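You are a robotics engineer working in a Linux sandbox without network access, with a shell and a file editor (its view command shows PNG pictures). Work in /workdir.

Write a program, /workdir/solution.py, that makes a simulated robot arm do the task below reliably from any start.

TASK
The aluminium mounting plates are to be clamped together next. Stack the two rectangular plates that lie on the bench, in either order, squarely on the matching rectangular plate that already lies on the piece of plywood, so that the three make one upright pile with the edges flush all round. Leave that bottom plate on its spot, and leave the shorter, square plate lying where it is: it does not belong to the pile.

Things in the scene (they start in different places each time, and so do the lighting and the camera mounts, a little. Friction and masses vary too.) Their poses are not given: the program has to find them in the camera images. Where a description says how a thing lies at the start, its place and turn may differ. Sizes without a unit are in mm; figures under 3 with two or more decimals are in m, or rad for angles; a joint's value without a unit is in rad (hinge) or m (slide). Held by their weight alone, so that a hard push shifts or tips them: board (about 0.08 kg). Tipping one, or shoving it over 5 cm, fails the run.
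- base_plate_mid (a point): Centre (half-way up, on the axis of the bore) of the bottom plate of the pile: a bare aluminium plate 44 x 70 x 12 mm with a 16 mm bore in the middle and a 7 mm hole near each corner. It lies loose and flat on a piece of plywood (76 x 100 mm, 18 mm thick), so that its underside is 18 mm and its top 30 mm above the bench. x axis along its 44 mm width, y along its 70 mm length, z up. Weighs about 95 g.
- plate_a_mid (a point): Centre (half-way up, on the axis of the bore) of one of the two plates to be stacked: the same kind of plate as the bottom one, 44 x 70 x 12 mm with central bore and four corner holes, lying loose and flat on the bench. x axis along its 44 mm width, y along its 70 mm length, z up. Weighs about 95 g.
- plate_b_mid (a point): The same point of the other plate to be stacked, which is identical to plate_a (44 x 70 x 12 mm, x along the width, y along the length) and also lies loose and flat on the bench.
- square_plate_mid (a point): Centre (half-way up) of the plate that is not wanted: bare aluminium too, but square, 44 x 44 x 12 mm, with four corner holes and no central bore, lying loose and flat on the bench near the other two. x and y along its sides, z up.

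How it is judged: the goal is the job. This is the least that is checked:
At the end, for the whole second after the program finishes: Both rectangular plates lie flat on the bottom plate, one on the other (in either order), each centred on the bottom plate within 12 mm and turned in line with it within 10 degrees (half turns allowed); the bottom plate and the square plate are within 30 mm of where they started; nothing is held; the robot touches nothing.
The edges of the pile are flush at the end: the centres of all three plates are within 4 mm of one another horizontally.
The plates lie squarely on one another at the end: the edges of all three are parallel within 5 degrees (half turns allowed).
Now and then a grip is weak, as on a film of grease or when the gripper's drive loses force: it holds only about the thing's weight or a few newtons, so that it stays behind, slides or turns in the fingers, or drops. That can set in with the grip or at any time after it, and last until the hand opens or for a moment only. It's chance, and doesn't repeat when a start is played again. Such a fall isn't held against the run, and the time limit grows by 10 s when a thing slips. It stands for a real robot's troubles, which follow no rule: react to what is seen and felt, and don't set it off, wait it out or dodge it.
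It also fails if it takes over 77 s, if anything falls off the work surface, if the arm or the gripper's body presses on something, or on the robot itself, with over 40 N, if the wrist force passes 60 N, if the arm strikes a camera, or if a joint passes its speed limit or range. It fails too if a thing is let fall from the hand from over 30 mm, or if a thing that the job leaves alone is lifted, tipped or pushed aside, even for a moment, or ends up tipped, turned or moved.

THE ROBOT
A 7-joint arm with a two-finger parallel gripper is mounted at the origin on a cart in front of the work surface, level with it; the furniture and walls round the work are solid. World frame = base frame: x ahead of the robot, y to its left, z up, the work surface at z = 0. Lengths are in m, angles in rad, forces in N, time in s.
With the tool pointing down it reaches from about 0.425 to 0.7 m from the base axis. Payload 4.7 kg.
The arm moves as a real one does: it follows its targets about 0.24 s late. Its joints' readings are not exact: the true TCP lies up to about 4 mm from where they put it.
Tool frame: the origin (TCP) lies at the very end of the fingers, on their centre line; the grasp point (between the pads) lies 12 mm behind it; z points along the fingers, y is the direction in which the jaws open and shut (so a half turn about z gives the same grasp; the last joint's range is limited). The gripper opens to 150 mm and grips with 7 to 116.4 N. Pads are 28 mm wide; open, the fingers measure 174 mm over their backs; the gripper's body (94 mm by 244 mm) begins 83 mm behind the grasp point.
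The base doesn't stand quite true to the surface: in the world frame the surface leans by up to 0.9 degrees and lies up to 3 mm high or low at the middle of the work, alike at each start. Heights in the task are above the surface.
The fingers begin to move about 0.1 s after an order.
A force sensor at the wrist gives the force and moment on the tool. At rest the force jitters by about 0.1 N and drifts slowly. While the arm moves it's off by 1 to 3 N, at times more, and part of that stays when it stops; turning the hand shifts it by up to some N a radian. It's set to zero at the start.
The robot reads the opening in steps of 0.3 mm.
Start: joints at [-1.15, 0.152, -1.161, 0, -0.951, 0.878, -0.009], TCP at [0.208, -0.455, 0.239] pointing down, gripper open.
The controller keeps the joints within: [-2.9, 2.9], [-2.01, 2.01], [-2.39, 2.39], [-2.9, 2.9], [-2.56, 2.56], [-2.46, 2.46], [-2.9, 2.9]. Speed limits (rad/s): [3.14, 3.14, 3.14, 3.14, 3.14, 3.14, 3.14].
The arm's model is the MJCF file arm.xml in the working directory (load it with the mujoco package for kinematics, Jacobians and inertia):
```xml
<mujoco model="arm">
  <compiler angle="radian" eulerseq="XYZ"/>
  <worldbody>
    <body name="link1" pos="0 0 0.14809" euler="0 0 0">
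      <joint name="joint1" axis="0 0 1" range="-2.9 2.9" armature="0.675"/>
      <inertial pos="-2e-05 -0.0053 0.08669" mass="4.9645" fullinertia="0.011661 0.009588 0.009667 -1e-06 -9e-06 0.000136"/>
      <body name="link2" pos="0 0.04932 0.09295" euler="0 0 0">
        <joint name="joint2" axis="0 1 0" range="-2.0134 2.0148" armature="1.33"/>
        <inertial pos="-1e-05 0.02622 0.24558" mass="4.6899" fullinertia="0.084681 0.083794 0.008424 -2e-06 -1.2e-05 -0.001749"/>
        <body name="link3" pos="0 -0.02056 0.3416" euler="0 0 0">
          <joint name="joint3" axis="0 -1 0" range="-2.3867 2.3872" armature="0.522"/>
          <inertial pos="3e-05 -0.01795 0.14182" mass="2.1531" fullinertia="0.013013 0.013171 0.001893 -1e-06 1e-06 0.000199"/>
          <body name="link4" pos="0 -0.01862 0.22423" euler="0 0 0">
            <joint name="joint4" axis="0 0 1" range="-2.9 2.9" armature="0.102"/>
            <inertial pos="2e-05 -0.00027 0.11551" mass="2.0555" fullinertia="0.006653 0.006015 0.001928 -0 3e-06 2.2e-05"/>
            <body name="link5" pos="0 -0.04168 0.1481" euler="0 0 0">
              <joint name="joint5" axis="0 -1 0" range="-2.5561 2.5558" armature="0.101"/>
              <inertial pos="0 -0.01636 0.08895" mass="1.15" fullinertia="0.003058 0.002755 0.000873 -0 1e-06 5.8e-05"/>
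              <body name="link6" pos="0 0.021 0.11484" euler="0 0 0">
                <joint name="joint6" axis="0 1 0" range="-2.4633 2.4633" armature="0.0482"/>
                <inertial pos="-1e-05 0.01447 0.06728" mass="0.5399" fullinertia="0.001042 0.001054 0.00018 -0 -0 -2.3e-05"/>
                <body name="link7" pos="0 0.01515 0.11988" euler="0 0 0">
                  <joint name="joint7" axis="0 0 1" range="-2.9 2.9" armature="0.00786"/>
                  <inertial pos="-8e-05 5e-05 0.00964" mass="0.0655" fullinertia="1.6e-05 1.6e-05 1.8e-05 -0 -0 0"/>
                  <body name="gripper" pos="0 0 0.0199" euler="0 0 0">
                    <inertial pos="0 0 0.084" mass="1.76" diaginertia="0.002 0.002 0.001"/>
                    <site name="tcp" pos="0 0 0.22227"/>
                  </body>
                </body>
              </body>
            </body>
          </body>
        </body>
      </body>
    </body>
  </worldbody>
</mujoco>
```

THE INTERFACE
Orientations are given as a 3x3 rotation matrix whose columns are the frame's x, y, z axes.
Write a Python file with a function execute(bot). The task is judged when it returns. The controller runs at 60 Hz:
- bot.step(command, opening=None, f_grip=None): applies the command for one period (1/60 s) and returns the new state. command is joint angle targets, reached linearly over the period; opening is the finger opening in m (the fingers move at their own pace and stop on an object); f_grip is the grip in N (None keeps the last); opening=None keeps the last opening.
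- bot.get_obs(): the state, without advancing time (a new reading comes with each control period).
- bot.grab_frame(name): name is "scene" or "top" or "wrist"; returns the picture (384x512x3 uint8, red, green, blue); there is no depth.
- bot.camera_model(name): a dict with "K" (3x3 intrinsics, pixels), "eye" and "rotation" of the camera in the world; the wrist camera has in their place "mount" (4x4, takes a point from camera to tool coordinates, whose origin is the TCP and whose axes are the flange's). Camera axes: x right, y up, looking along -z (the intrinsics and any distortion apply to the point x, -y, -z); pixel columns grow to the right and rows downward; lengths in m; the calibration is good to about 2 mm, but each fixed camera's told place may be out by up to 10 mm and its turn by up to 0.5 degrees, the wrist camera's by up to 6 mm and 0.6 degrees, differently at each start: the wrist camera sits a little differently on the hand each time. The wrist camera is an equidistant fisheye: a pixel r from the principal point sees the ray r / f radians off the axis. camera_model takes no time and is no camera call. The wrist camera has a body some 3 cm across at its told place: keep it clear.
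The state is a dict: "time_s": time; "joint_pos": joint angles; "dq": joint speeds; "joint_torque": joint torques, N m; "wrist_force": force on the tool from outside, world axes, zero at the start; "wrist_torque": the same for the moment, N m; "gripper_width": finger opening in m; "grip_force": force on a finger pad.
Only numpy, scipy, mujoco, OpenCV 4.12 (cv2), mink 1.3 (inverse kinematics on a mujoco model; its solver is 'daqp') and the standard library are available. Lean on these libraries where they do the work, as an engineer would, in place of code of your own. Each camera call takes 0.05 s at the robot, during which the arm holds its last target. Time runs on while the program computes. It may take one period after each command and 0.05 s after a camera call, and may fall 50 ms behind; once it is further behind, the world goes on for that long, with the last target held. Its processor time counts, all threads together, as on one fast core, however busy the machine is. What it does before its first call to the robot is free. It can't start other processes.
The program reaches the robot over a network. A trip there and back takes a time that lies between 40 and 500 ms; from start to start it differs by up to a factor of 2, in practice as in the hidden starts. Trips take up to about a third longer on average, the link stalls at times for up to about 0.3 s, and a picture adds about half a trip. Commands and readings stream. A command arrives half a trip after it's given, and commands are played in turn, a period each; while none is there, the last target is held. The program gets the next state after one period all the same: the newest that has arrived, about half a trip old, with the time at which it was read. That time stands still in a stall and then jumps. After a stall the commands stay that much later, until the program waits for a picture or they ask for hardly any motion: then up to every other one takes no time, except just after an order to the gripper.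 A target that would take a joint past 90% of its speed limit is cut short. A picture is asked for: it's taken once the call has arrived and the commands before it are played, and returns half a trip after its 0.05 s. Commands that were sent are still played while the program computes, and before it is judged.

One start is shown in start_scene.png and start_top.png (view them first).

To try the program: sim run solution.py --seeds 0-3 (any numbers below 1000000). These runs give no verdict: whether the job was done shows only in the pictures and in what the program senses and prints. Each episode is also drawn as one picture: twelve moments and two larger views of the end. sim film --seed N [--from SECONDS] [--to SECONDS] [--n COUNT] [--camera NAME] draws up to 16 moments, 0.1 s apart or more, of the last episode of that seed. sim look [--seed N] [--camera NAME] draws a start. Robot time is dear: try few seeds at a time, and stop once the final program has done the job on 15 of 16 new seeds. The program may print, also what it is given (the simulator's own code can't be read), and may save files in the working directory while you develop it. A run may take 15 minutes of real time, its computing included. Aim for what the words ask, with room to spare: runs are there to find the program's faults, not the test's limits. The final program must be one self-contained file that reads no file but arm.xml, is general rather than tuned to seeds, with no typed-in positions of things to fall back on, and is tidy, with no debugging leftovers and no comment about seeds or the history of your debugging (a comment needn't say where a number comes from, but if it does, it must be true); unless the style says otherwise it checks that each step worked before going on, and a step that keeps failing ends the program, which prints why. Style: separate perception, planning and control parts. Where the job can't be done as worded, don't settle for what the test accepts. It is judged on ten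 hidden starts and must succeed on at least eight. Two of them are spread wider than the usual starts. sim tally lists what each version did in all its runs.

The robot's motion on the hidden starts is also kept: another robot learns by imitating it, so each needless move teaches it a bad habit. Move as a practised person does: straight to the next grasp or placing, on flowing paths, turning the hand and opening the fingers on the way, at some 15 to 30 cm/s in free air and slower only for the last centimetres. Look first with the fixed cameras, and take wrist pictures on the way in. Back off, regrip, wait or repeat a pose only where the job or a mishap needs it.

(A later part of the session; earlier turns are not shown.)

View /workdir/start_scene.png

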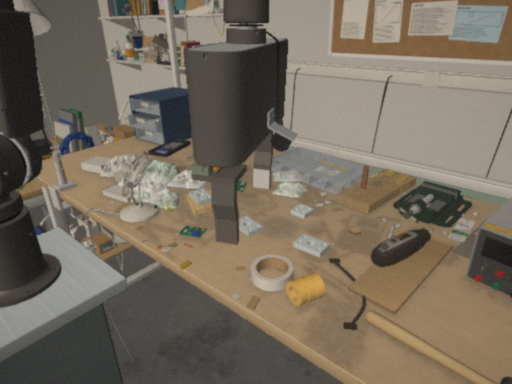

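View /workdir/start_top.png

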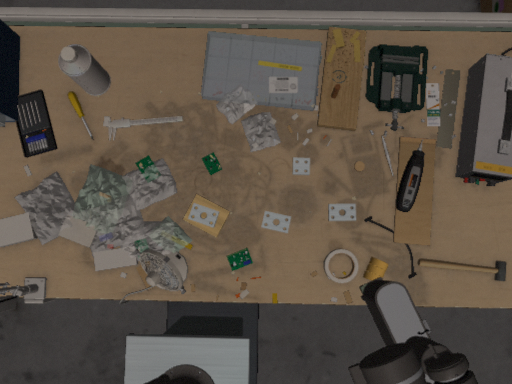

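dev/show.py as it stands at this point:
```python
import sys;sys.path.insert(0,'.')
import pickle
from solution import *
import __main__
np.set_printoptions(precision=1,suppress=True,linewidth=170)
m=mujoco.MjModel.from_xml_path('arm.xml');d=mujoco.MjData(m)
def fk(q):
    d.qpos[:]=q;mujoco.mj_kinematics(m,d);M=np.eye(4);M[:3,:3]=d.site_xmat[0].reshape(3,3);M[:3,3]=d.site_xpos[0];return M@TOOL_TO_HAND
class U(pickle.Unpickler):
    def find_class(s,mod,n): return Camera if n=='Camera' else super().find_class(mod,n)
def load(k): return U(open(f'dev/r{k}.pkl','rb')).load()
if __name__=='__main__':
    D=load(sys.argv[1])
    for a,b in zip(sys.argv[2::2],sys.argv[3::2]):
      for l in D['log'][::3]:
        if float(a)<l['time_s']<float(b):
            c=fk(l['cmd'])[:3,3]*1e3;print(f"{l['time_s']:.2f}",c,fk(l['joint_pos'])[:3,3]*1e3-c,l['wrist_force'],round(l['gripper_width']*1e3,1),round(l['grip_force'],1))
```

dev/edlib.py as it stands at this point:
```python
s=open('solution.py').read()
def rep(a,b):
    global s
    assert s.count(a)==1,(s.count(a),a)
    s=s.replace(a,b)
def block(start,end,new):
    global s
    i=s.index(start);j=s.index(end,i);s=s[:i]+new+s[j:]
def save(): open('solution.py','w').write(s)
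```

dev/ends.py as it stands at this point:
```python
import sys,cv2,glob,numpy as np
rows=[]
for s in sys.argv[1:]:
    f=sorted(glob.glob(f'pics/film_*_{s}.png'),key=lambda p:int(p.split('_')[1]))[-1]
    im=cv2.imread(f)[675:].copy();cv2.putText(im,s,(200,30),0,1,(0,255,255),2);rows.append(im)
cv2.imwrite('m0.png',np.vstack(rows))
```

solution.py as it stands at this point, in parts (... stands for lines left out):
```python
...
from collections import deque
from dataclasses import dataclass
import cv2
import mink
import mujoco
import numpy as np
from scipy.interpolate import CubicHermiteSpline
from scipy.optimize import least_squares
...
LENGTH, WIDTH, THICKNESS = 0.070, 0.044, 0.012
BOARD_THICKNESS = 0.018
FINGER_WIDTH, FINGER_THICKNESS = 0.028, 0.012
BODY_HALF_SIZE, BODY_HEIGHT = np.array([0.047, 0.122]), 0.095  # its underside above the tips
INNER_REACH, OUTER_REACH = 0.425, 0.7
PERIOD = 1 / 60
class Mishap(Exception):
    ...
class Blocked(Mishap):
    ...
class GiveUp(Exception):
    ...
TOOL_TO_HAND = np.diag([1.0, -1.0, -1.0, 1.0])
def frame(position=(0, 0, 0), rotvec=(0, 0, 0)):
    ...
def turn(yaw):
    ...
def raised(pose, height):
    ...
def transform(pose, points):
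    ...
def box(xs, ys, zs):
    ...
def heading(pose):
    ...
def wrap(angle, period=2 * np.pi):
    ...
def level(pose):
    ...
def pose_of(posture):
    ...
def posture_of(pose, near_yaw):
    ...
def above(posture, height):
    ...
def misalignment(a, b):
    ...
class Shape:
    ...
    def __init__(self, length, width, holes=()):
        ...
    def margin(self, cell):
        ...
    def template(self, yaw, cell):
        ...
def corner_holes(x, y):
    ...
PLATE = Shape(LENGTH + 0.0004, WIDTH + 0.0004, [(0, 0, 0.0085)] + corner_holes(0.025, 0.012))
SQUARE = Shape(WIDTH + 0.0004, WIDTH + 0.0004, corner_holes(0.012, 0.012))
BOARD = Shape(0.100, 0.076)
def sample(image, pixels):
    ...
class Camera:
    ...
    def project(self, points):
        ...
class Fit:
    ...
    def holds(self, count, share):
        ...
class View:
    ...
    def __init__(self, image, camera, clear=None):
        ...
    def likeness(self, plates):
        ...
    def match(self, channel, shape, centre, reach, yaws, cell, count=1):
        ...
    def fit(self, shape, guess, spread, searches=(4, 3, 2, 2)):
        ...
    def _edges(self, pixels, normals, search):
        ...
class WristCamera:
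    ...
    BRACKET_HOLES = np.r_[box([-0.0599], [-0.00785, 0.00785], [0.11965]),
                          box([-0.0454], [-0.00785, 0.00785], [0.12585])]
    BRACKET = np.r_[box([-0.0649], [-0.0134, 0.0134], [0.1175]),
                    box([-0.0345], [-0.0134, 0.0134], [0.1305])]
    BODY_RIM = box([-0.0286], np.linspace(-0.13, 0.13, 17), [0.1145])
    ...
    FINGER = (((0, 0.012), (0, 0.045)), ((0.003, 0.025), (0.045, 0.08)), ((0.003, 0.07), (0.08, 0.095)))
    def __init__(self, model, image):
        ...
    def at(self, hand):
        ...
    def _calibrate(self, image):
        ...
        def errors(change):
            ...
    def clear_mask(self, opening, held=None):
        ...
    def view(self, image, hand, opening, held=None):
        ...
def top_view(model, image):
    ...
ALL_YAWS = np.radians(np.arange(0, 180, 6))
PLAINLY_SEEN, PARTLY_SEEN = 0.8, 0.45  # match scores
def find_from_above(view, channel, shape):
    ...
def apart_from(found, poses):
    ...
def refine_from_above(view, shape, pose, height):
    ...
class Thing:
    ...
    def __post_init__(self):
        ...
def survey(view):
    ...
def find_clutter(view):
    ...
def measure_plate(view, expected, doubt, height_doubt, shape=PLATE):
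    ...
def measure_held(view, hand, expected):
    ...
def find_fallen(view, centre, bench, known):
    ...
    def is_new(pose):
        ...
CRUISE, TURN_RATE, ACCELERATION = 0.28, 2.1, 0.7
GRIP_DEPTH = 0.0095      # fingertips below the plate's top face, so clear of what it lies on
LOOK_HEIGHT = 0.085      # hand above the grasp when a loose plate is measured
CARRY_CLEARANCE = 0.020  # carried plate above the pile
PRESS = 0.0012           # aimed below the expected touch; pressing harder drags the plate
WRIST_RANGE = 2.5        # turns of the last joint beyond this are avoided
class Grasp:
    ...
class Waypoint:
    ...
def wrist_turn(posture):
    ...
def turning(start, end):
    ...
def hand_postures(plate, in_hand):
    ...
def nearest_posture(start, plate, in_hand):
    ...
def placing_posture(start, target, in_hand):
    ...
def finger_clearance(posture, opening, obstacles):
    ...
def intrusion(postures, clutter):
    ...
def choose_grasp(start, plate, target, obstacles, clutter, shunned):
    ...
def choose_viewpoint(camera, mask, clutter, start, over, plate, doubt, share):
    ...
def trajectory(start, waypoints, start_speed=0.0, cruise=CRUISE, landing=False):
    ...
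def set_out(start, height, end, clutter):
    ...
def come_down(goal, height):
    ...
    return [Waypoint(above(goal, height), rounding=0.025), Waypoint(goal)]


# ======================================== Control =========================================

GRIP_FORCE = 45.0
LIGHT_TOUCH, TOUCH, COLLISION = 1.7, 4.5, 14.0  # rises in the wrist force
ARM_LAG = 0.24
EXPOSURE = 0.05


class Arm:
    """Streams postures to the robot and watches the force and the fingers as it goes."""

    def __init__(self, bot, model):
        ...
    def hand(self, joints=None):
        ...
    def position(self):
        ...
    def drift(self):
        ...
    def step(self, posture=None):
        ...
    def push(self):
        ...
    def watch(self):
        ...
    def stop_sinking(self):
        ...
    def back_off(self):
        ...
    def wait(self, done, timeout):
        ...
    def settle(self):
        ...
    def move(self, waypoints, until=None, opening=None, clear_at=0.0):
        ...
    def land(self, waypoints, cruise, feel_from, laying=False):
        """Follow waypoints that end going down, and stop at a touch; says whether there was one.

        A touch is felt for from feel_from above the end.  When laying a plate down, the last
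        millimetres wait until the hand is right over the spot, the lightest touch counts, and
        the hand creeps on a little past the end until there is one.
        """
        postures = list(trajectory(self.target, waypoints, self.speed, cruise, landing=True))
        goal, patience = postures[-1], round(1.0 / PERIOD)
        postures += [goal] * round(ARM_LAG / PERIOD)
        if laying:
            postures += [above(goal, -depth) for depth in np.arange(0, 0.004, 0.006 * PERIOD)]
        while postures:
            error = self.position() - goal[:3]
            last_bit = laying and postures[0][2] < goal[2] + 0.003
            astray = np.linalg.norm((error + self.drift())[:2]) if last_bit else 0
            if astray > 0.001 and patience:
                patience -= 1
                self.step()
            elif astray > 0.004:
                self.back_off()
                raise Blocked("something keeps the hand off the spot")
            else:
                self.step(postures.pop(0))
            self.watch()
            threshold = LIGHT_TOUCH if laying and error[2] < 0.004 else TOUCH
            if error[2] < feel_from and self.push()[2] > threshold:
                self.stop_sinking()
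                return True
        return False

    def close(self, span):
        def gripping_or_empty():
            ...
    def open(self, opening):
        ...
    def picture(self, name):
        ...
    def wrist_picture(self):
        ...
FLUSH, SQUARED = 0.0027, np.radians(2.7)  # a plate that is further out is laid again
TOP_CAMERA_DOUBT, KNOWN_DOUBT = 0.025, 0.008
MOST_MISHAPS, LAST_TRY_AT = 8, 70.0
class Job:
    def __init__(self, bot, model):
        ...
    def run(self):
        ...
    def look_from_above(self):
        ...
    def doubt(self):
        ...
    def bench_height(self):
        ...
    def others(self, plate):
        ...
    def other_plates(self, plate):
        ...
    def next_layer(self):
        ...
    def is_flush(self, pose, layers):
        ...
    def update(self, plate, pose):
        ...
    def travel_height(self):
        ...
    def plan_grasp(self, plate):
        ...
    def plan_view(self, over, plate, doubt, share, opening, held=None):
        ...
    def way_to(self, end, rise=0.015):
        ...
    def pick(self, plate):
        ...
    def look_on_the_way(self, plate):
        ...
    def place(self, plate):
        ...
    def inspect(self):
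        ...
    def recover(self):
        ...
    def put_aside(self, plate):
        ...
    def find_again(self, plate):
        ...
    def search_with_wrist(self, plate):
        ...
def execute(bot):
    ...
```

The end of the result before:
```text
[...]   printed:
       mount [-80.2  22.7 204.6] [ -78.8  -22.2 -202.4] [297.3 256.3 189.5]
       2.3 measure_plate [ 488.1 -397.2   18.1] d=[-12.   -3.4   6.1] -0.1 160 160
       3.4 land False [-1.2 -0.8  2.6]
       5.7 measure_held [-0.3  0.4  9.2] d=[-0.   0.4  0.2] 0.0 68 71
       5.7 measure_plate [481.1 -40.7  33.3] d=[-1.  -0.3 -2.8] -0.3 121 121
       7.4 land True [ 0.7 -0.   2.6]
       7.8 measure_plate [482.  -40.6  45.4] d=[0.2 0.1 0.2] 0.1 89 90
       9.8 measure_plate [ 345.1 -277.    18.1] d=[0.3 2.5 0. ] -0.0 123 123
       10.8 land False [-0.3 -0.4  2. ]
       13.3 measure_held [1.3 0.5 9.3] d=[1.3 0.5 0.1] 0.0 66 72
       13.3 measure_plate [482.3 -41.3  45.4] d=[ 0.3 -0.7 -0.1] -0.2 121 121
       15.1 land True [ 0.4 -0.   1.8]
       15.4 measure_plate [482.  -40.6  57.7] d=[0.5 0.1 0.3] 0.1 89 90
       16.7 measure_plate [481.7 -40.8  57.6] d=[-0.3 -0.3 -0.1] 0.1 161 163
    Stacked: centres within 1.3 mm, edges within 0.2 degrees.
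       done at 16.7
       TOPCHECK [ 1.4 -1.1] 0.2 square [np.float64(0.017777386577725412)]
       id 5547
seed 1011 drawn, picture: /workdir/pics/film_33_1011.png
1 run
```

```bash
cd /workdir && python - <<'EOF'
import cv2,numpy as np
rows=[]
for f,idx in(('pics/part_2_1009.png',range(0,12)),('pics/part_3_1011.png',range(2,14))):
    im=cv2.imread(f);t=[]
    for i in idx:
        r,c=divmod(i,4);t.append(cv2.resize(im[r*225+85:r*225+145,c*300+120:c*300+180],None,fx=5,fy=5,interpolation=cv2.INTER_CUBIC))
    rows+=[np.hstack(t[:6]),np.hstack(t[6:])]
cv2.imwrite('m0.png',np.vstack(rows))
EOF
python - <<'EOF'
import pickle,glob,sys,os,numpy as np
sys.path.insert(0,'/workdir');os.chdir('/workdir')
sys.path.insert(0,'dev')
from show import *
for k in (3202,3715,5547):
    D=load(str(k))
    print(k,[round(p['post']['time_s']-p['pre']['time_s'],3) for p in D['im']])
    t=np.array([l['time_s'] for l in D['log']]);d=np.diff(t);print('  jumps',[(round(a,1),round(b,2)) for a,b in zip(t[1:],d) if b>.07])
EOF
```

View /workdir/m0.png

```text
Traceback (most recent call last):
  File "<stdin>", line 6, in <module>
  File "/workdir/dev/show.py", line 11, in load
    def load(k): return U(open(f'dev/r{k}.pkl','rb')).load()
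                        ~~~~~~~~~~~~~~~~~~~~~~~~~~~~~~~~~~^^
  File "/workdir/dev/show.py", line 10, in find_class
    def find_class(s,mod,n): return Camera if n=='Camera' else super().find_class(mod,n)
                                                               ~~~~~~~~~~~~~~~~~~^^^^^^^
ModuleNotFoundError: No module named 'program'
```

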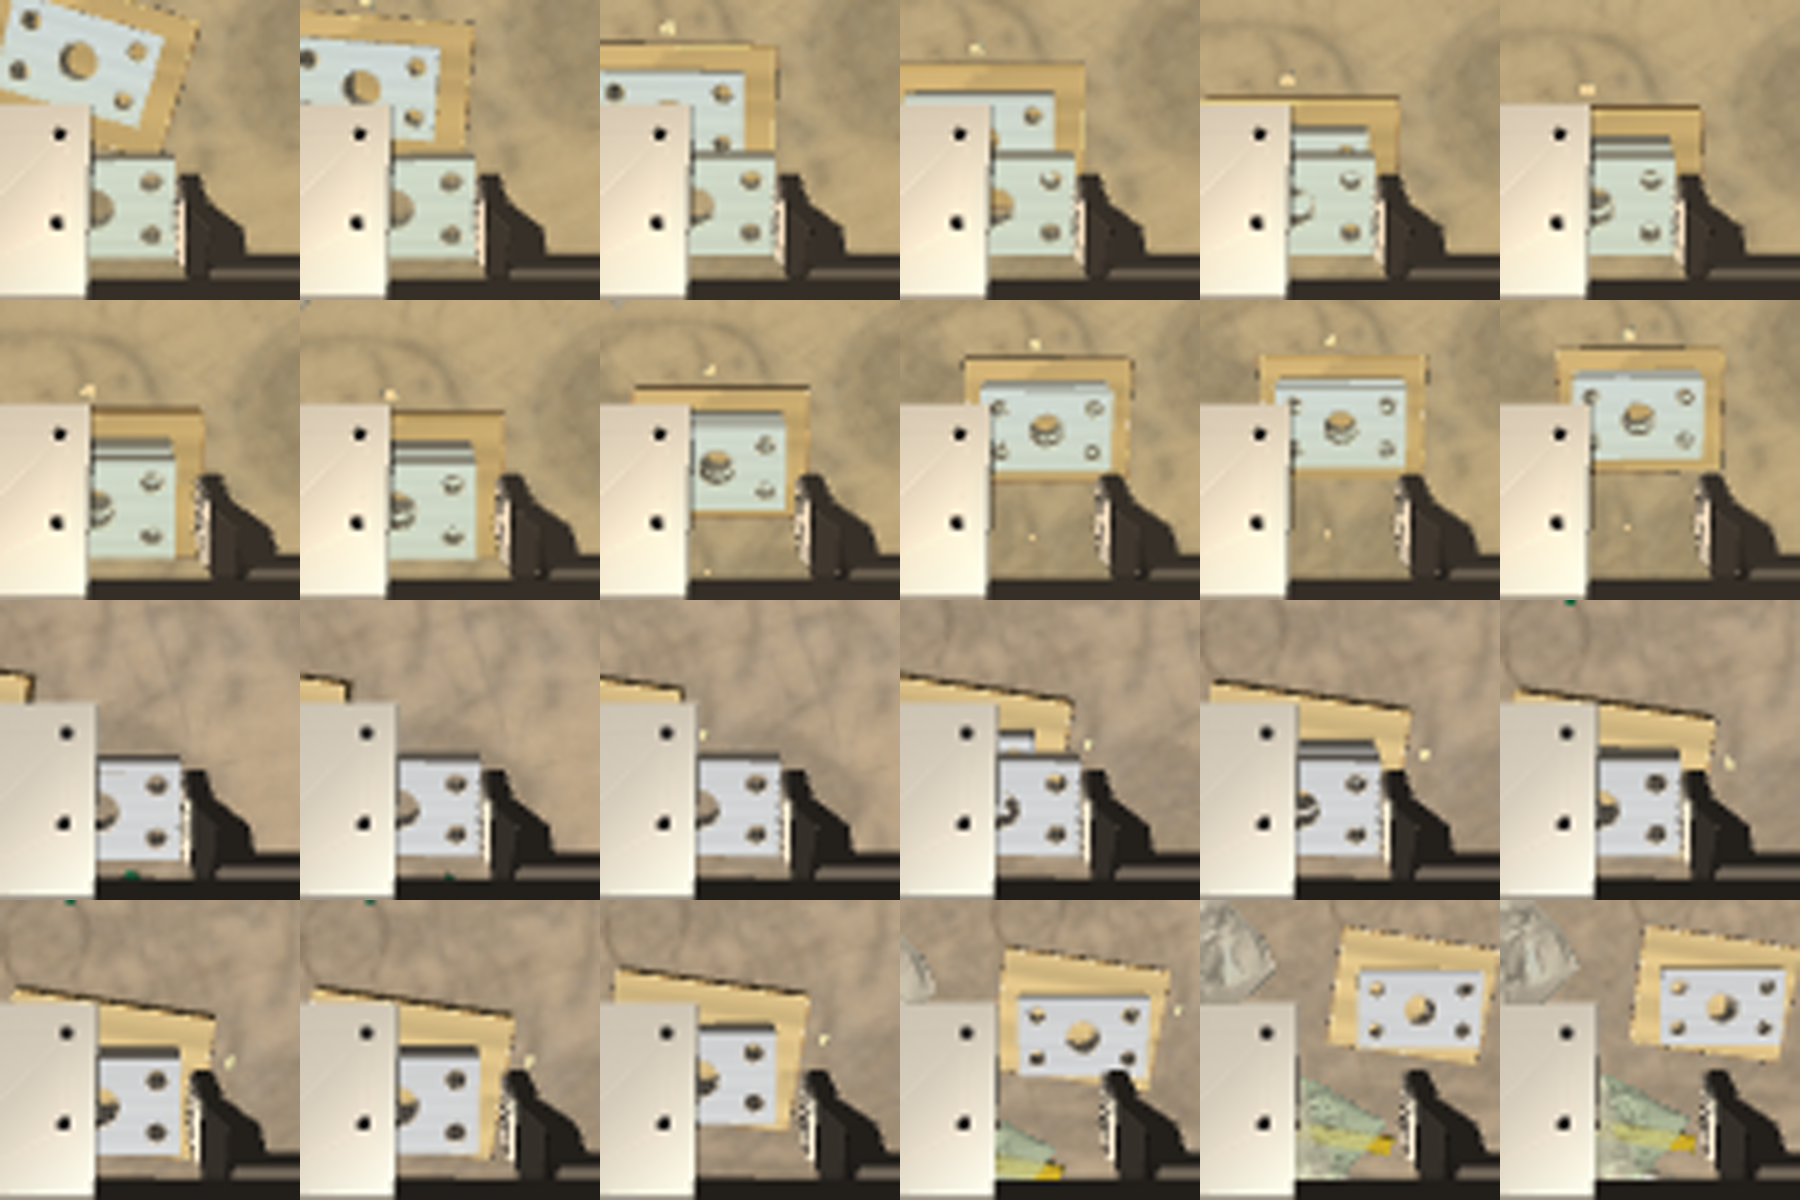

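```bash
cd /workdir && sed -i "s/def find_class(s,mod,n): return .*/def find_class(s,mod,n): return globals()[n] if mod=='program' else super().find_class(mod,n)/" dev/show.py; head -14 dev/show.py
sim film --seed 1011 --from 15.3 --to 16.8 --n 16 --camera wrist
python - <<'EOF'
import sys;sys.path.insert(0,'dev')
from show import *
np.set_printoptions(precision=1,suppress=True)
for k,ts in ((3715,(7.7,14.3)),(5547,(7.4,15.1))):
    D=load(str(k));L=D['log']
    print(k,[round(p['post']['time_s']-p['pre']['time_s'],3) for p in D['im']])
    t=np.array([l['time_s'] for l in L]);d=np.diff(t);print('  jumps',[(round(a,1),round(b,2)) for a,b in zip(t[1:],d) if b>.07])
    for T in ts:
        e=np.searchsorted(t,T+.1);g=fk(L[e]['cmd'])[:3,3]
        for i in range(e-54,e,3): print(round(t[i],2),(fk(L[i]['cmd'])[:3,3]-g)*1e3,(fk(L[i]['joint_pos'])[:3,3]-g)*1e3,np.array(L[i]['wrist_force']),round(L[i]['op'],3))
        print()
EOF
```

```text
import sys;sys.path.insert(0,'.')
import pickle
from solution import *
import __main__
np.set_printoptions(precision=1,suppress=True,linewidth=170)
m=mujoco.MjModel.from_xml_path('arm.xml');d=mujoco.MjData(m)
def fk(q):
    d.qpos[:]=q;mujoco.mj_kinematics(m,d);M=np.eye(4);M[:3,:3]=d.site_xmat[0].reshape(3,3);M[:3,3]=d.site_xpos[0];return M@TOOL_TO_HAND
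class U(pickle.Unpickler):
    def find_class(s,mod,n): return globals()[n] if mod=='program' else super().find_class(mod,n)
def load(k): return U(open(f'dev/r{k}.pkl','rb')).load()
if __name__=='__main__':
    D=load(sys.argv[1])
    for a,b in zip(sys.argv[2::2],sys.argv[3::2]):
picture: /workdir/pics/part_4_1011.png
3715 [0.092, 0.108, 0.117, 0.117, 0.117, 0.108, 0.117, 0.117, 0.117, 0.117]
  jumps [(np.float64(2.0), np.float64(0.13)), (np.float64(6.1), np.float64(0.13)), (np.float64(8.0), np.float64(0.13)), (np.float64(9.2), np.float64(0.12)), (np.float64(13.4), np.float64(0.13)), (np.float64(14.6), np.float64(0.13)), (np.float64(15.8), np.float64(0.13))]
6.91 [-0.   0.   3.1] [-0.   1.9 10.7] [0.6 1.7 1.5] 0.0
6.96 [-0.   0.   3.1] [0.2 2.9 8.5] [0.5 1.8 1.8] 0.0
7.01 [-0.   0.   3.1] [-0.1  1.6  6.8] [0.2 1.4 2. ] 0.0
7.06 [-0.   0.   2.6] [-0.4  0.4  5.6] [0.2 0.5 1.7] 0.0
7.11 [-0.   0.   2.6] [-0.6 -0.9  4.8] [0.2 0.1 1.6] 0.0
7.16 [-0.   0.   2.6] [-0.8 -2.1  4.3] [0.5 0.  1.8] 0.0
7.21 [-0.   0.   2.6] [-1.  -3.4  3.8] [0.5 0.2 1.9] 0.0
7.26 [-0.   0.   2.6] [-1.3 -4.1  3.4] [-0.3 -2.1  1.6] 0.0
7.31 [-0.   0.   2.6] [-1.  -3.1  3.2] [0.4 0.5 1.7] 0.0
7.36 [-0.   0.   2.1] [-0.7 -2.4  3. ] [0.5 0.1 1.8] 0.0
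7.41 [-0.   0.   0.8] [-0.6 -1.9  2.9] [ 0.2 -0.1  1.6] 0.0
7.46 [-0.   0.   0.2] [-0.4 -1.5  2.8] [0.4 0.4 1.7] 0.0
7.51 [ 0.  -0.  -0.2] [-0.2 -1.2  2.6] [0.4 0.6 2.2] 0.0
7.56 [ 0.  -0.  -0.2] [-0.1 -0.8  2.2] [0.4 0.4 1.9] 0.0
7.61 [ 0.  -0.  -0.2] [-0.1 -0.5  1.6] [0.3 0.3 1.9] 0.0
7.66 [ 0.  -0.  -0.2] [-0.1 -0.3  1.1] [0.4 0.5 3.3] 0.0
7.71 [-0.  0.  0.] [-0.  -0.2  1. ] [ 0.1 -0.   4.1] 0.0
7.76 [-0.  0. -0.] [ 0.  -0.2  0.8] [ 0.  -0.   4.1] 0.062

13.5 [-9.9  2.2 16.8] [-25.1   5.1  19.3] [ 0.2 -0.4  1.9] 0.0
13.55 [-5.7  1.3 15. ] [-23.5   4.9  19.1] [ 0.1 -0.3  2.3] 0.0
13.6 [-2.8  0.6 12.4] [-21.1   4.4  18.7] [-0.7 -0.5  2.2] 0.0
13.65 [-1.1  0.3  9.6] [-17.8   3.8  18.2] [-0.4  0.2  1.8] 0.0
13.7 [-0.3  0.1  6.9] [-14.2   2.9  17.3] [0.4 0.2 2.4] 0.0
13.75 [-0.1  0.   4.5] [-10.7   2.1  16. ] [ 1.2 -0.1  2.6] 0.0
13.8 [-0.   0.   2.6] [-7.8  1.5 14.1] [ 1.  -0.2  2.4] 0.0
13.85 [-0.   0.   0.9] [-5.6  1.  11.9] [ 1.1 -0.   1.9] 0.0
13.9 [-0.   0.  -0.5] [-4.3  0.8  9.7] [1.1 0.1 1.8] 0.0
13.95 [ 0.  -0.  -0.9] [-3.6  0.7  7.5] [0.9 0.1 2. ] 0.0
14.0 [ 0.  -0.  -0.9] [-3.4  0.7  5.4] [ 1.3 -0.   1.6] 0.0
14.05 [ 0.  -0.  -0.9] [-3.2  0.7  3.8] [ 0.2 -0.1  1.5] 0.0
14.1 [ 0.  -0.  -0.9] [-2.1  0.4  2.6] [ 0.9 -0.2  2.2] 0.0
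14.15 [-0.   0.  -1.6] [-1.  0.  2.] [ 1.2 -0.2  2.4] 0.0
14.2 [ 0.  -0.  -1.6] [-0.3 -0.1  1.5] [ 1.1 -0.1  2.2] 0.0
14.25 [ 0.  -0.  -1.6] [ 0.  -0.2  1.1] [ 0.9 -0.3  1.9] 0.0
14.3 [-0.  0.  0.] [ 0.3 -0.3  1. ] [ 0.  -0.1  3.8] 0.0
14.35 [-0.  0.  0.] [ 0.6 -0.5  1. ] [ 0.  -0.2  5.9] 0.088

5547 [0.1, 0.125, 0.125, 0.117, 0.125, 0.125, 0.125, 0.125, 0.125, 0.125]
  jumps [(np.float64(2.3), np.float64(0.14)), (np.float64(5.7), np.float64(0.13)), (np.float64(7.8), np.float64(0.14)), (np.float64(9.8), np.float64(0.14)), (np.float64(13.3), np.float64(0.14)), (np.float64(15.5), np.float64(0.14)), (np.float64(16.7), np.float64(0.14))]
6.61 [-0.1 -0.2  5.5] [ -7.5 -14.8  13.8] [ 0.5 -0.2  2.1] 0.0
6.66 [-0.  -0.   3.4] [-6.  -9.6 12.2] [ 0.3 -0.6  1.9] 0.0
6.71 [-0.   0.   1.7] [-4.6 -5.2 10.7] [0.7 3.2 1.7] 0.0
6.76 [-0.   0.   1.7] [-3.3 -3.7  9.3] [ 0.1 -1.   2. ] 0.0
6.81 [-0.   0.   1.2] [-1.8 -2.3  8. ] [0.1 0.1 2.1] 0.0
6.86 [-0.   0.   1.2] [-0.5 -1.1  6.9] [ 0.6 -0.1  2.1] 0.0
6.91 [-0.   0.   1.2] [ 0.6 -0.5  6.1] [0.5 0.2 1.9] 0.0
6.96 [-0.   0.   1.2] [ 1.5 -0.3  5.5] [ 0.6 -0.8  1.5] 0.0
7.01 [-0.   0.   1.2] [ 2.1 -0.1  5. ] [ 0.7 -0.4  1.6] 0.0
7.06 [-0.   0.   1.2] [ 2.6 -0.   4.7] [ 0.3 -0.7  2.2] 0.0
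7.11 [-0.   0.   1.2] [2.7 0.  4.2] [ 0.8 -0.6  2.4] 0.0
7.16 [-0.   0.   1.2] [2.1 0.1 3.5] [ 0.1 -0.6  1.8] 0.0
7.21 [-0.   0.   0.3] [1.4 0.2 2.8] [-0.1 -0.5  1.9] 0.0
7.26 [-0.   0.  -0.8] [1.1 0.3 2.4] [ 0.3 -0.3  2.1] 0.0
7.31 [-0.   0.  -1.4] [0.9 0.3 2.1] [ 0.3 -0.2  2. ] 0.0
7.36 [ 0.  -0.  -1.6] [0.8 0.4 1.7] [0.6 0.4 2.1] 0.0
7.41 [ 0.  -0.  -1.6] [0.6 0.1 1.1] [ 0.6 -0.3  2.1] 0.0
7.46 [-0.  0. -0.] [ 0.7 -0.1  1. ] [ 0.1 -0.3  7.8] 0.088

14.3 [-0.   0.   2.4] [-3.7 -2.7 10.4] [-0.4 -0.4  2.1] 0.0
14.35 [-0.   0.   2.4] [-2.2 -1.4  9. ] [ 0.2 -1.   2.1] 0.0
14.4 [-0.   0.   2.4] [-0.2 -0.5  8.1] [0.8 0.3 2.7] 0.0
14.45 [-0.   0.   2.4] [ 0.9 -0.2  7.3] [ 0.5 -0.8  2. ] 0.0
14.5 [-0.   0.   2.4] [ 1.6 -0.1  6.7] [ 0.4 -0.5  2.1] 0.0
14.55 [-0.   0.   2.4] [2.2 0.  6.3] [ 0.5 -0.7  2.4] 0.0
14.6 [-0.   0.   2.4] [2.7 0.  6.1] [ 0.7 -0.7  2.3] 0.0
14.65 [-0.   0.   2.4] [3.  0.  5.9] [ 0.7 -0.5  2.6] 0.0
14.7 [-0.   0.   2.4] [2.8 0.1 5.4] [ 0.9 -0.6  2.5] 0.0
14.75 [-0.   0.   2.4] [2.1 0.2 4.7] [ 0.4 -0.5  2.6] 0.0
14.8 [-0.   0.   1.4] [1.5 0.3 4.1] [ 0.2 -0.6  2.5] 0.0
14.85 [-0.   0.   0.2] [1.1 0.3 3.7] [ 0.4 -0.6  2.7] 0.0
14.9 [-0.   0.  -0.4] [0.9 0.4 3.3] [ 0.6 -0.6  2.7] 0.0
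14.95 [ 0.  -0.  -0.8] [0.6 0.4 2.9] [ 0.1 -0.5  2.8] 0.0
15.0 [ 0.  -0.  -0.8] [0.6 0.4 2.2] [ 0.8 -0.3  2.3] 0.0
15.05 [ 0.  -0.  -0.8] [0.5 0.1 1.5] [ 0.5 -0.5  2.3] 0.0
15.1 [ 0.  -0.  -0.8] [ 0.3 -0.1  1. ] [ 0.3 -0.4  7.1] 0.0
15.15 [-0.  0.  0.] [ 0.5 -0.1  1. ] [-0.1 -0.2  7.7] 0.088
```

```bash
cd /workdir && python - <<'EOF'
import cv2,numpy as np
rows=[]
for f,idx in(('pics/part_3_1011.png',(8,9,10,11)),('pics/part_4_1011.png',(0,3,6,8))):
    im=cv2.imread(f);t=[]
    for i in idx:
        r,c=divmod(i,4);t.append(cv2.resize(im[r*225+90:r*225+142,c*300+125:c*300+177],None,fx=9,fy=9,interpolation=cv2.INTER_CUBIC))
    rows+=[np.hstack(t)]
cv2.imwrite('m0.png',np.vstack(rows))
EOF
```

View /workdir/m0.png

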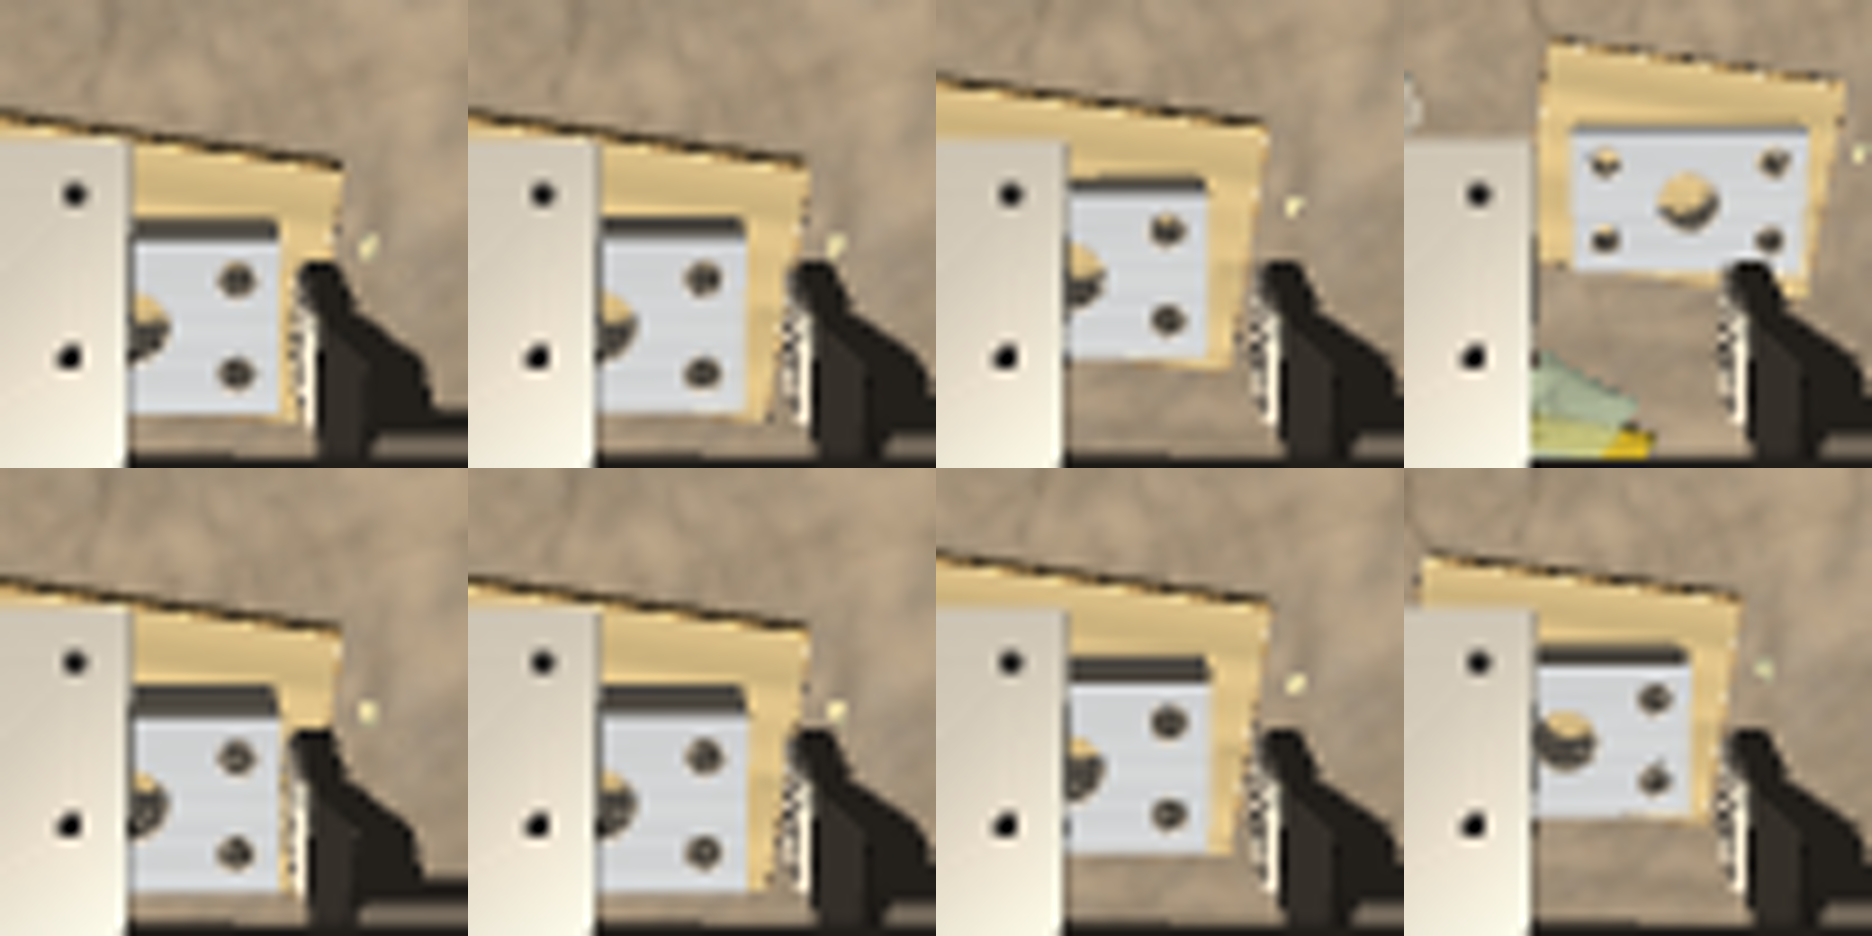

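```bash
cd /workdir && cat > dev/ed11.py <<'EOF'
from edlib import *
rep('''ARM_LAG = 0.24
''','''HOVER = 0.006  # a plate goes no lower than this above its goal until the hand's sideways swing is over
ARM_LAG = 0.24
''')
rep("postures[0][2] < goal[2] + 0.003","postures[0][2] < goal[2] + HOVER")
save()
EOF
PYTHONPATH=dev python dev/ed11.py && python -m py_compile solution.py && sim run solution.py --seeds 2000-2003; python dev/ends.py 2000 2001 2002 2003
```

View /workdir/m0.png

```text
seed 2000: ran (17.39 s, 0.33 s of it while the program computed)
  peaks (forces smoothed over 0.04 s; joint_speed as a share of its limit): {'wrist_N': 12.98, 'joint_speed': 0.24}
  printed:
    Stacked: centres within 1.4 mm, edges within 0.6 degrees.
seed 2001: ran (75.28 s, 2.52 s of it while the program computed)
  peaks (forces smoothed over 0.04 s; joint_speed as a share of its limit): {'wrist_N': 15.91, 'joint_speed': 0.51}
  printed:
    4.6 s: the plate slipped out of the fingers
    23.1 s: the middle plate is out of line
    35.7 s: the middle plate is out of line
    48.2 s: the middle plate is out of line
    60.8 s: the middle plate is out of line
    73.4 s: the middle plate is out of line
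    Stopped: 6 tries failed, the last because the middle plate is out of line.
seed 2002: ran (30.33 s, 0.6 s of it while the program computed)
  peaks (forces smoothed over 0.04 s; joint_speed as a share of its limit): {'wrist_N': 9.77, 'joint_speed': 0.37}
  printed:
    8.4 s: something keeps the hand off the spot
    Stacked: centres within 1.7 mm, edges within 0.5 degrees.
seed 2003: ran (19.2 s, 0.34 s of it while the program computed)
  peaks (forces smoothed over 0.04 s; joint_speed as a share of its limit): {'wrist_N': 7.44, 'joint_speed': 0.49}
  printed:
    Stacked: centres within 1.2 mm, edges within 0.4 degrees.
seed 2000 drawn, picture: /workdir/pics/film_37_2000.png
seed 2001 drawn, picture: /workdir/pics/film_37_2001.png
seed 2002 drawn, picture: /workdir/pics/film_37_2002.png
seed 2003 drawn, picture: /workdir/pics/film_37_2003.png
4 run
```

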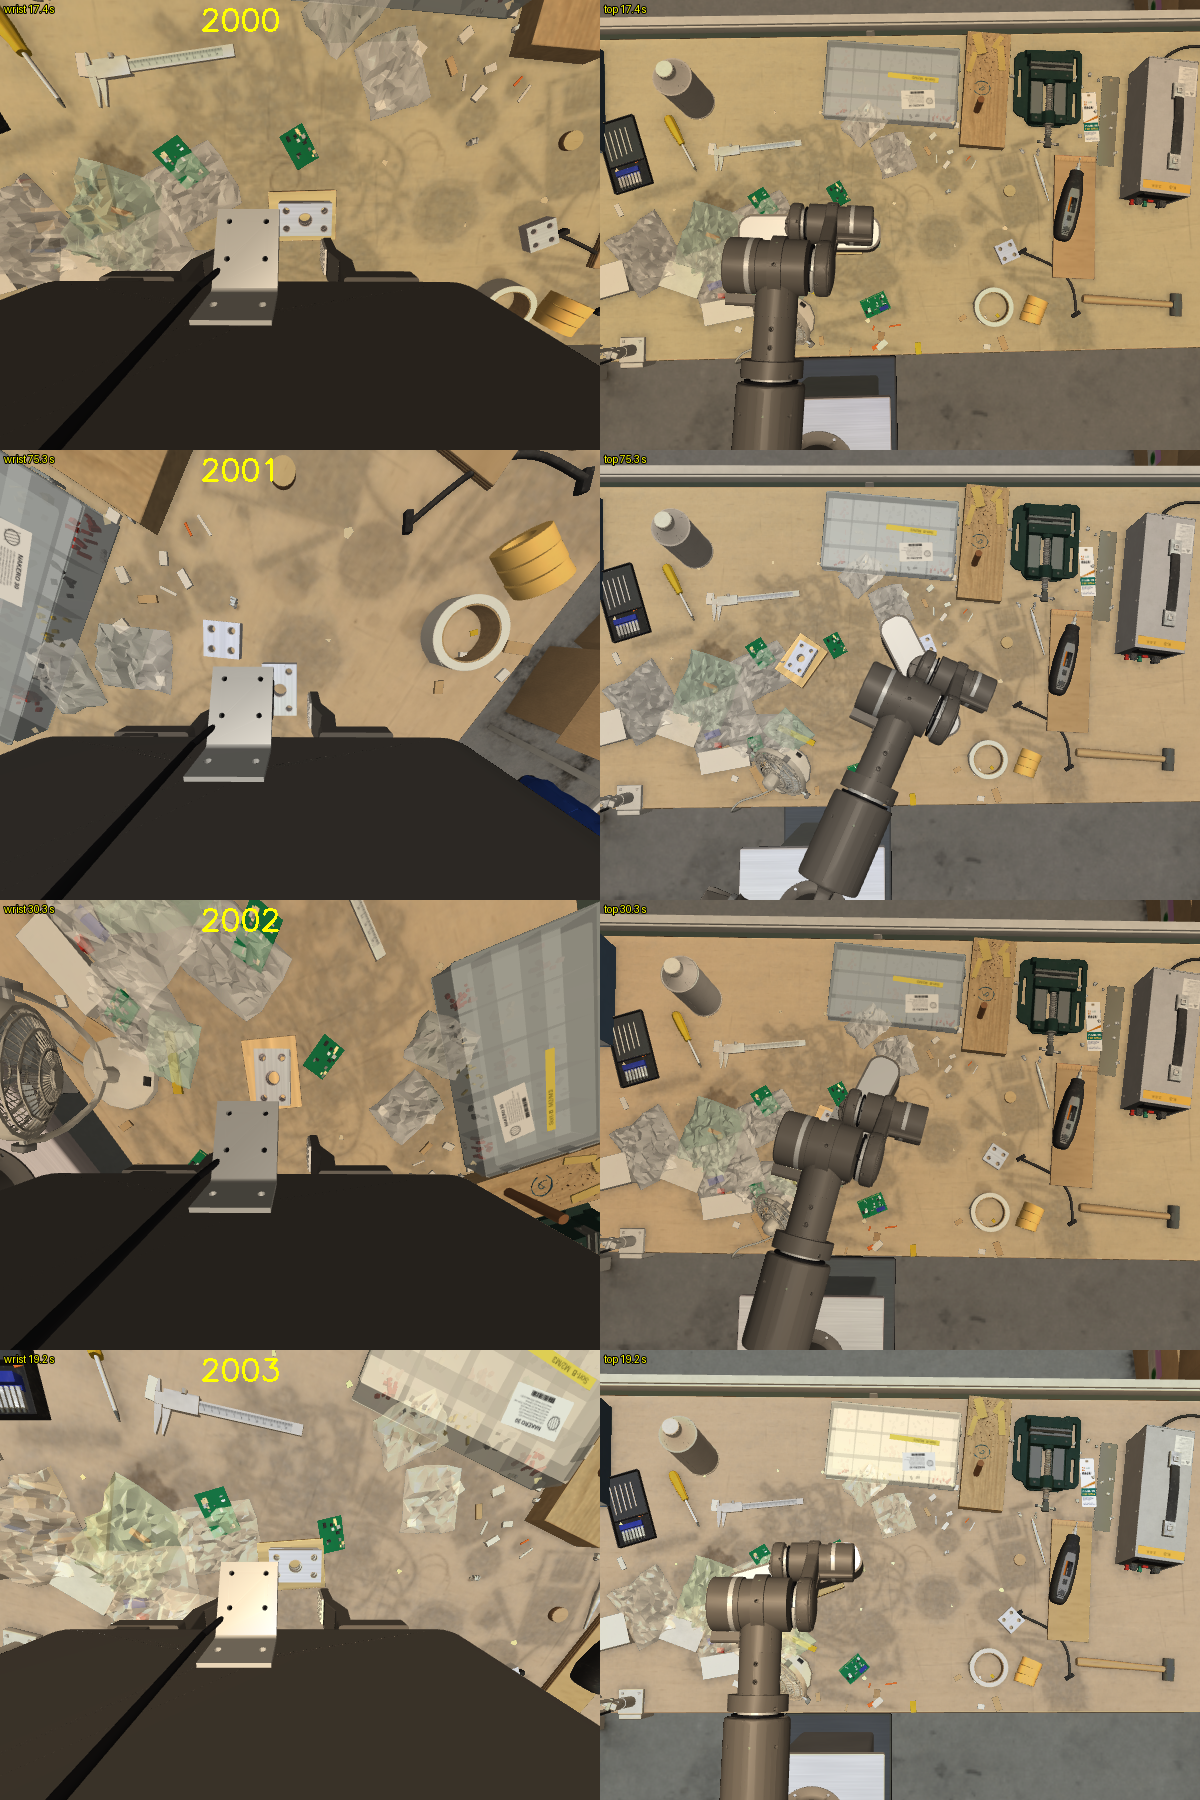

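```bash
cd /workdir && sim film --seed 2001 --from 11 --to 33.5 --n 16 --camera wrist; sim film --seed 2002 --from 5.5 --to 10 --n 16 --camera wrist;  sim film --seed 2002 --from 5.5 --to 10 --n 16 --camera scene
```

```text
picture: /workdir/pics/part_5_2001.png
picture: /workdir/pics/part_6_2002.png
picture: /workdir/pics/part_7_2002.png
```

View /workdir/pics/part_5_2001.png

View /workdir/pics/part_6_2002.png

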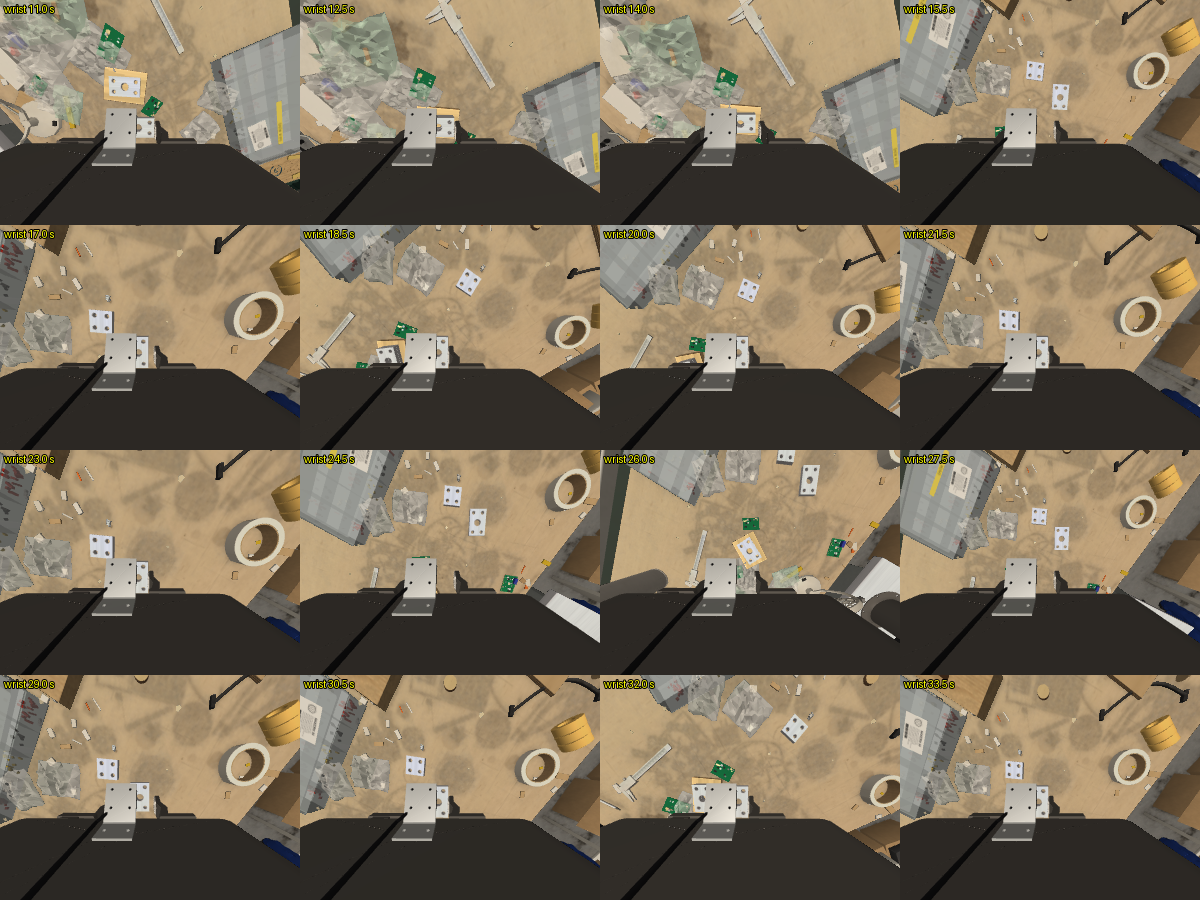

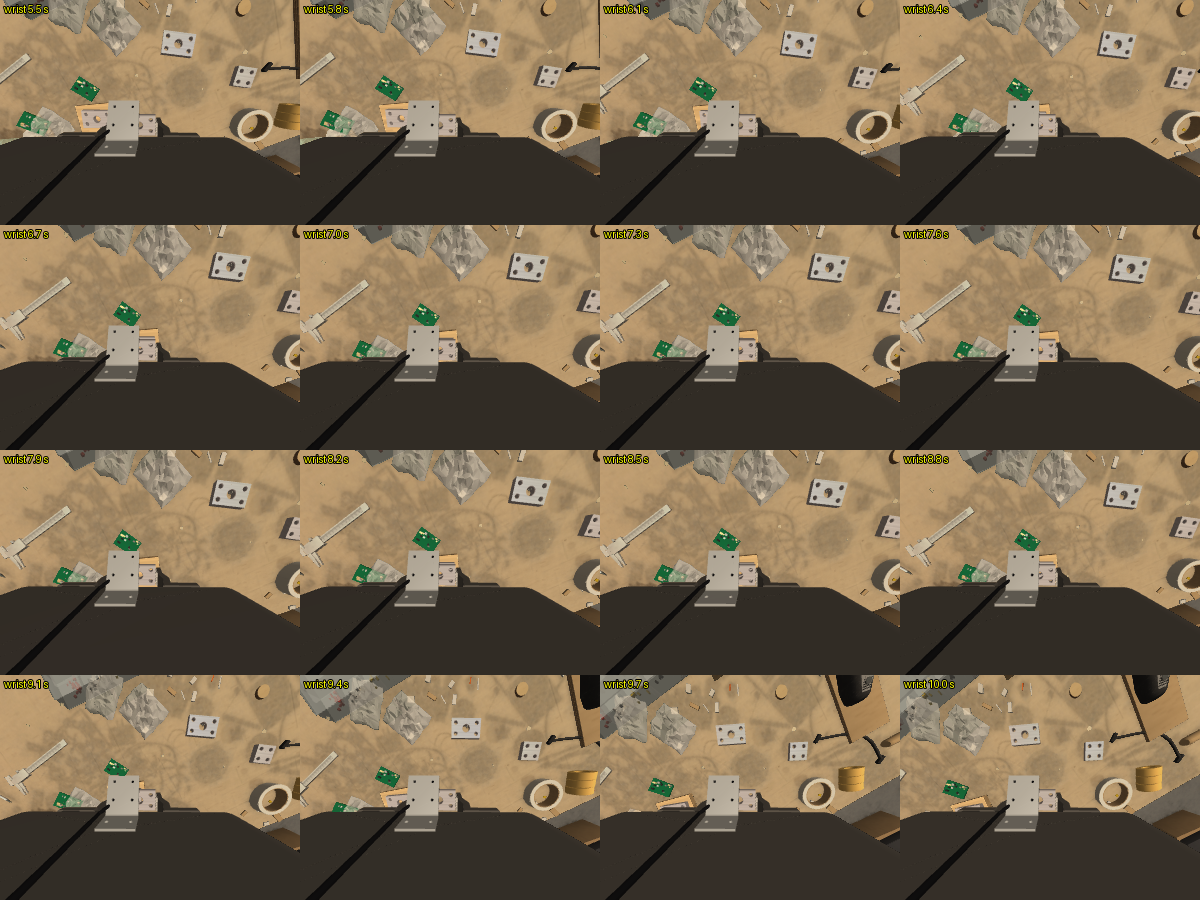

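```bash
cd /workdir && (cat solution.py; echo "LAST_TRY_AT=8"; cat dev/tail.py) > devrun.py; sim run devrun.py --seeds 2001-2002
```

```text
seed 2001: ran (23.17 s, 0.33 s of it while the program computed)
  peaks (forces smoothed over 0.04 s; joint_speed as a share of its limit): {'wrist_N': 6.32, 'joint_speed': 0.25}
  printed:
       mount [-82.3  25.2 202.9] [ -78.8  -22.2 -202.4] [297.3 256.3 189.5]
       2.4 measure_plate [ 504.2 -325.8   17.8] d=[ 1.5 -9.2  5.8] -0.8 186 186
       3.7 land False [-1.5 -2.1  3.1]
       6.0 measure_held [ 0.3 -0.9  7.9] d=[ 0.7 -0.9 -1.2] -0.1 58 58
       6.0 measure_plate [569.3  25.1  32.7] d=[ 1.3  0.6 -3.1] -0.7 126 126
       8.4 land True [0.9 0.1 0.9]
       8.7 measure_plate [569.3  24.4  44.1] d=[-0.8 -0.7 -0.6] 0.0 58 84
       10.3 measure_plate [ 505.9 -224.2   17.1] d=[-0.3  0.9 -0.7] -0.5 186 186
       11.6 land False [-0.   0.   2.1]
       14.3 measure_held [-1.3 -0.9  7.9] d=[-1.4 -0.9 -1.3] -0.2 59 59
       14.3 measure_plate [571.4  25.4  44.6] d=[2.  0.9 0.5] -0.0 118 119
       16.6 land True [ 0.3 -0.   1. ]
       17.0 measure_plate [569.2  24.4  56.1] d=[-0.4 -0.6 -0.6] -0.1 64 85
       18.4 measure_plate [569.9  24.9  57.2] d=[0.7 0.5 1.2] 0.1 156 157
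    Stacked: centres within 2.1 mm, edges within 0.0 degrees.
       done at 18.4417
       TOPCHECK [1.8 0.4] -0.0 square [np.float64(0.02577737521657241)]
       id 8596
seed 2002: ran (16.49 s, 0.34 s of it while the program computed)
  peaks (forces smoothed over 0.04 s; joint_speed as a share of its limit): {'wrist_N': 7.93, 'joint_speed': 0.17}
  printed:
       mount [-75.6  22.9 203.6] [ -78.8  -22.2 -202.4] [297.3 256.3 189.5]
       2.2 measure_plate [ 459.1 -235.6   16.8] d=[ -0.4 -10.5   4.8] -0.8 119 120
       3.7 land False [-1.9 -3.2  2.4]
       5.5 measure_held [ 1.2 -0.5  9.4] d=[ 1.1 -0.5  0.3] 0.1 60 69
       5.5 measure_plate [526.6 -45.3  34.8] d=[1.1 0.2 0. ] -1.1 127 127
    8.4 s: something keeps the hand off the spot
       12.0 land True [ 0.2 -0.1 -0. ]
    GIVEUP 1 tries failed, the last because something keeps the hand off the spot
       done at 12.7583
       TOPCHECK [-2.5 -2.5] -0.1 square [np.float64(0.010907325032115014)]
       id 8604
seed 2001 drawn, picture: /workdir/pics/film_39_2001.png
seed 2002 drawn, picture: /workdir/pics/film_39_2002.png
2 run
```

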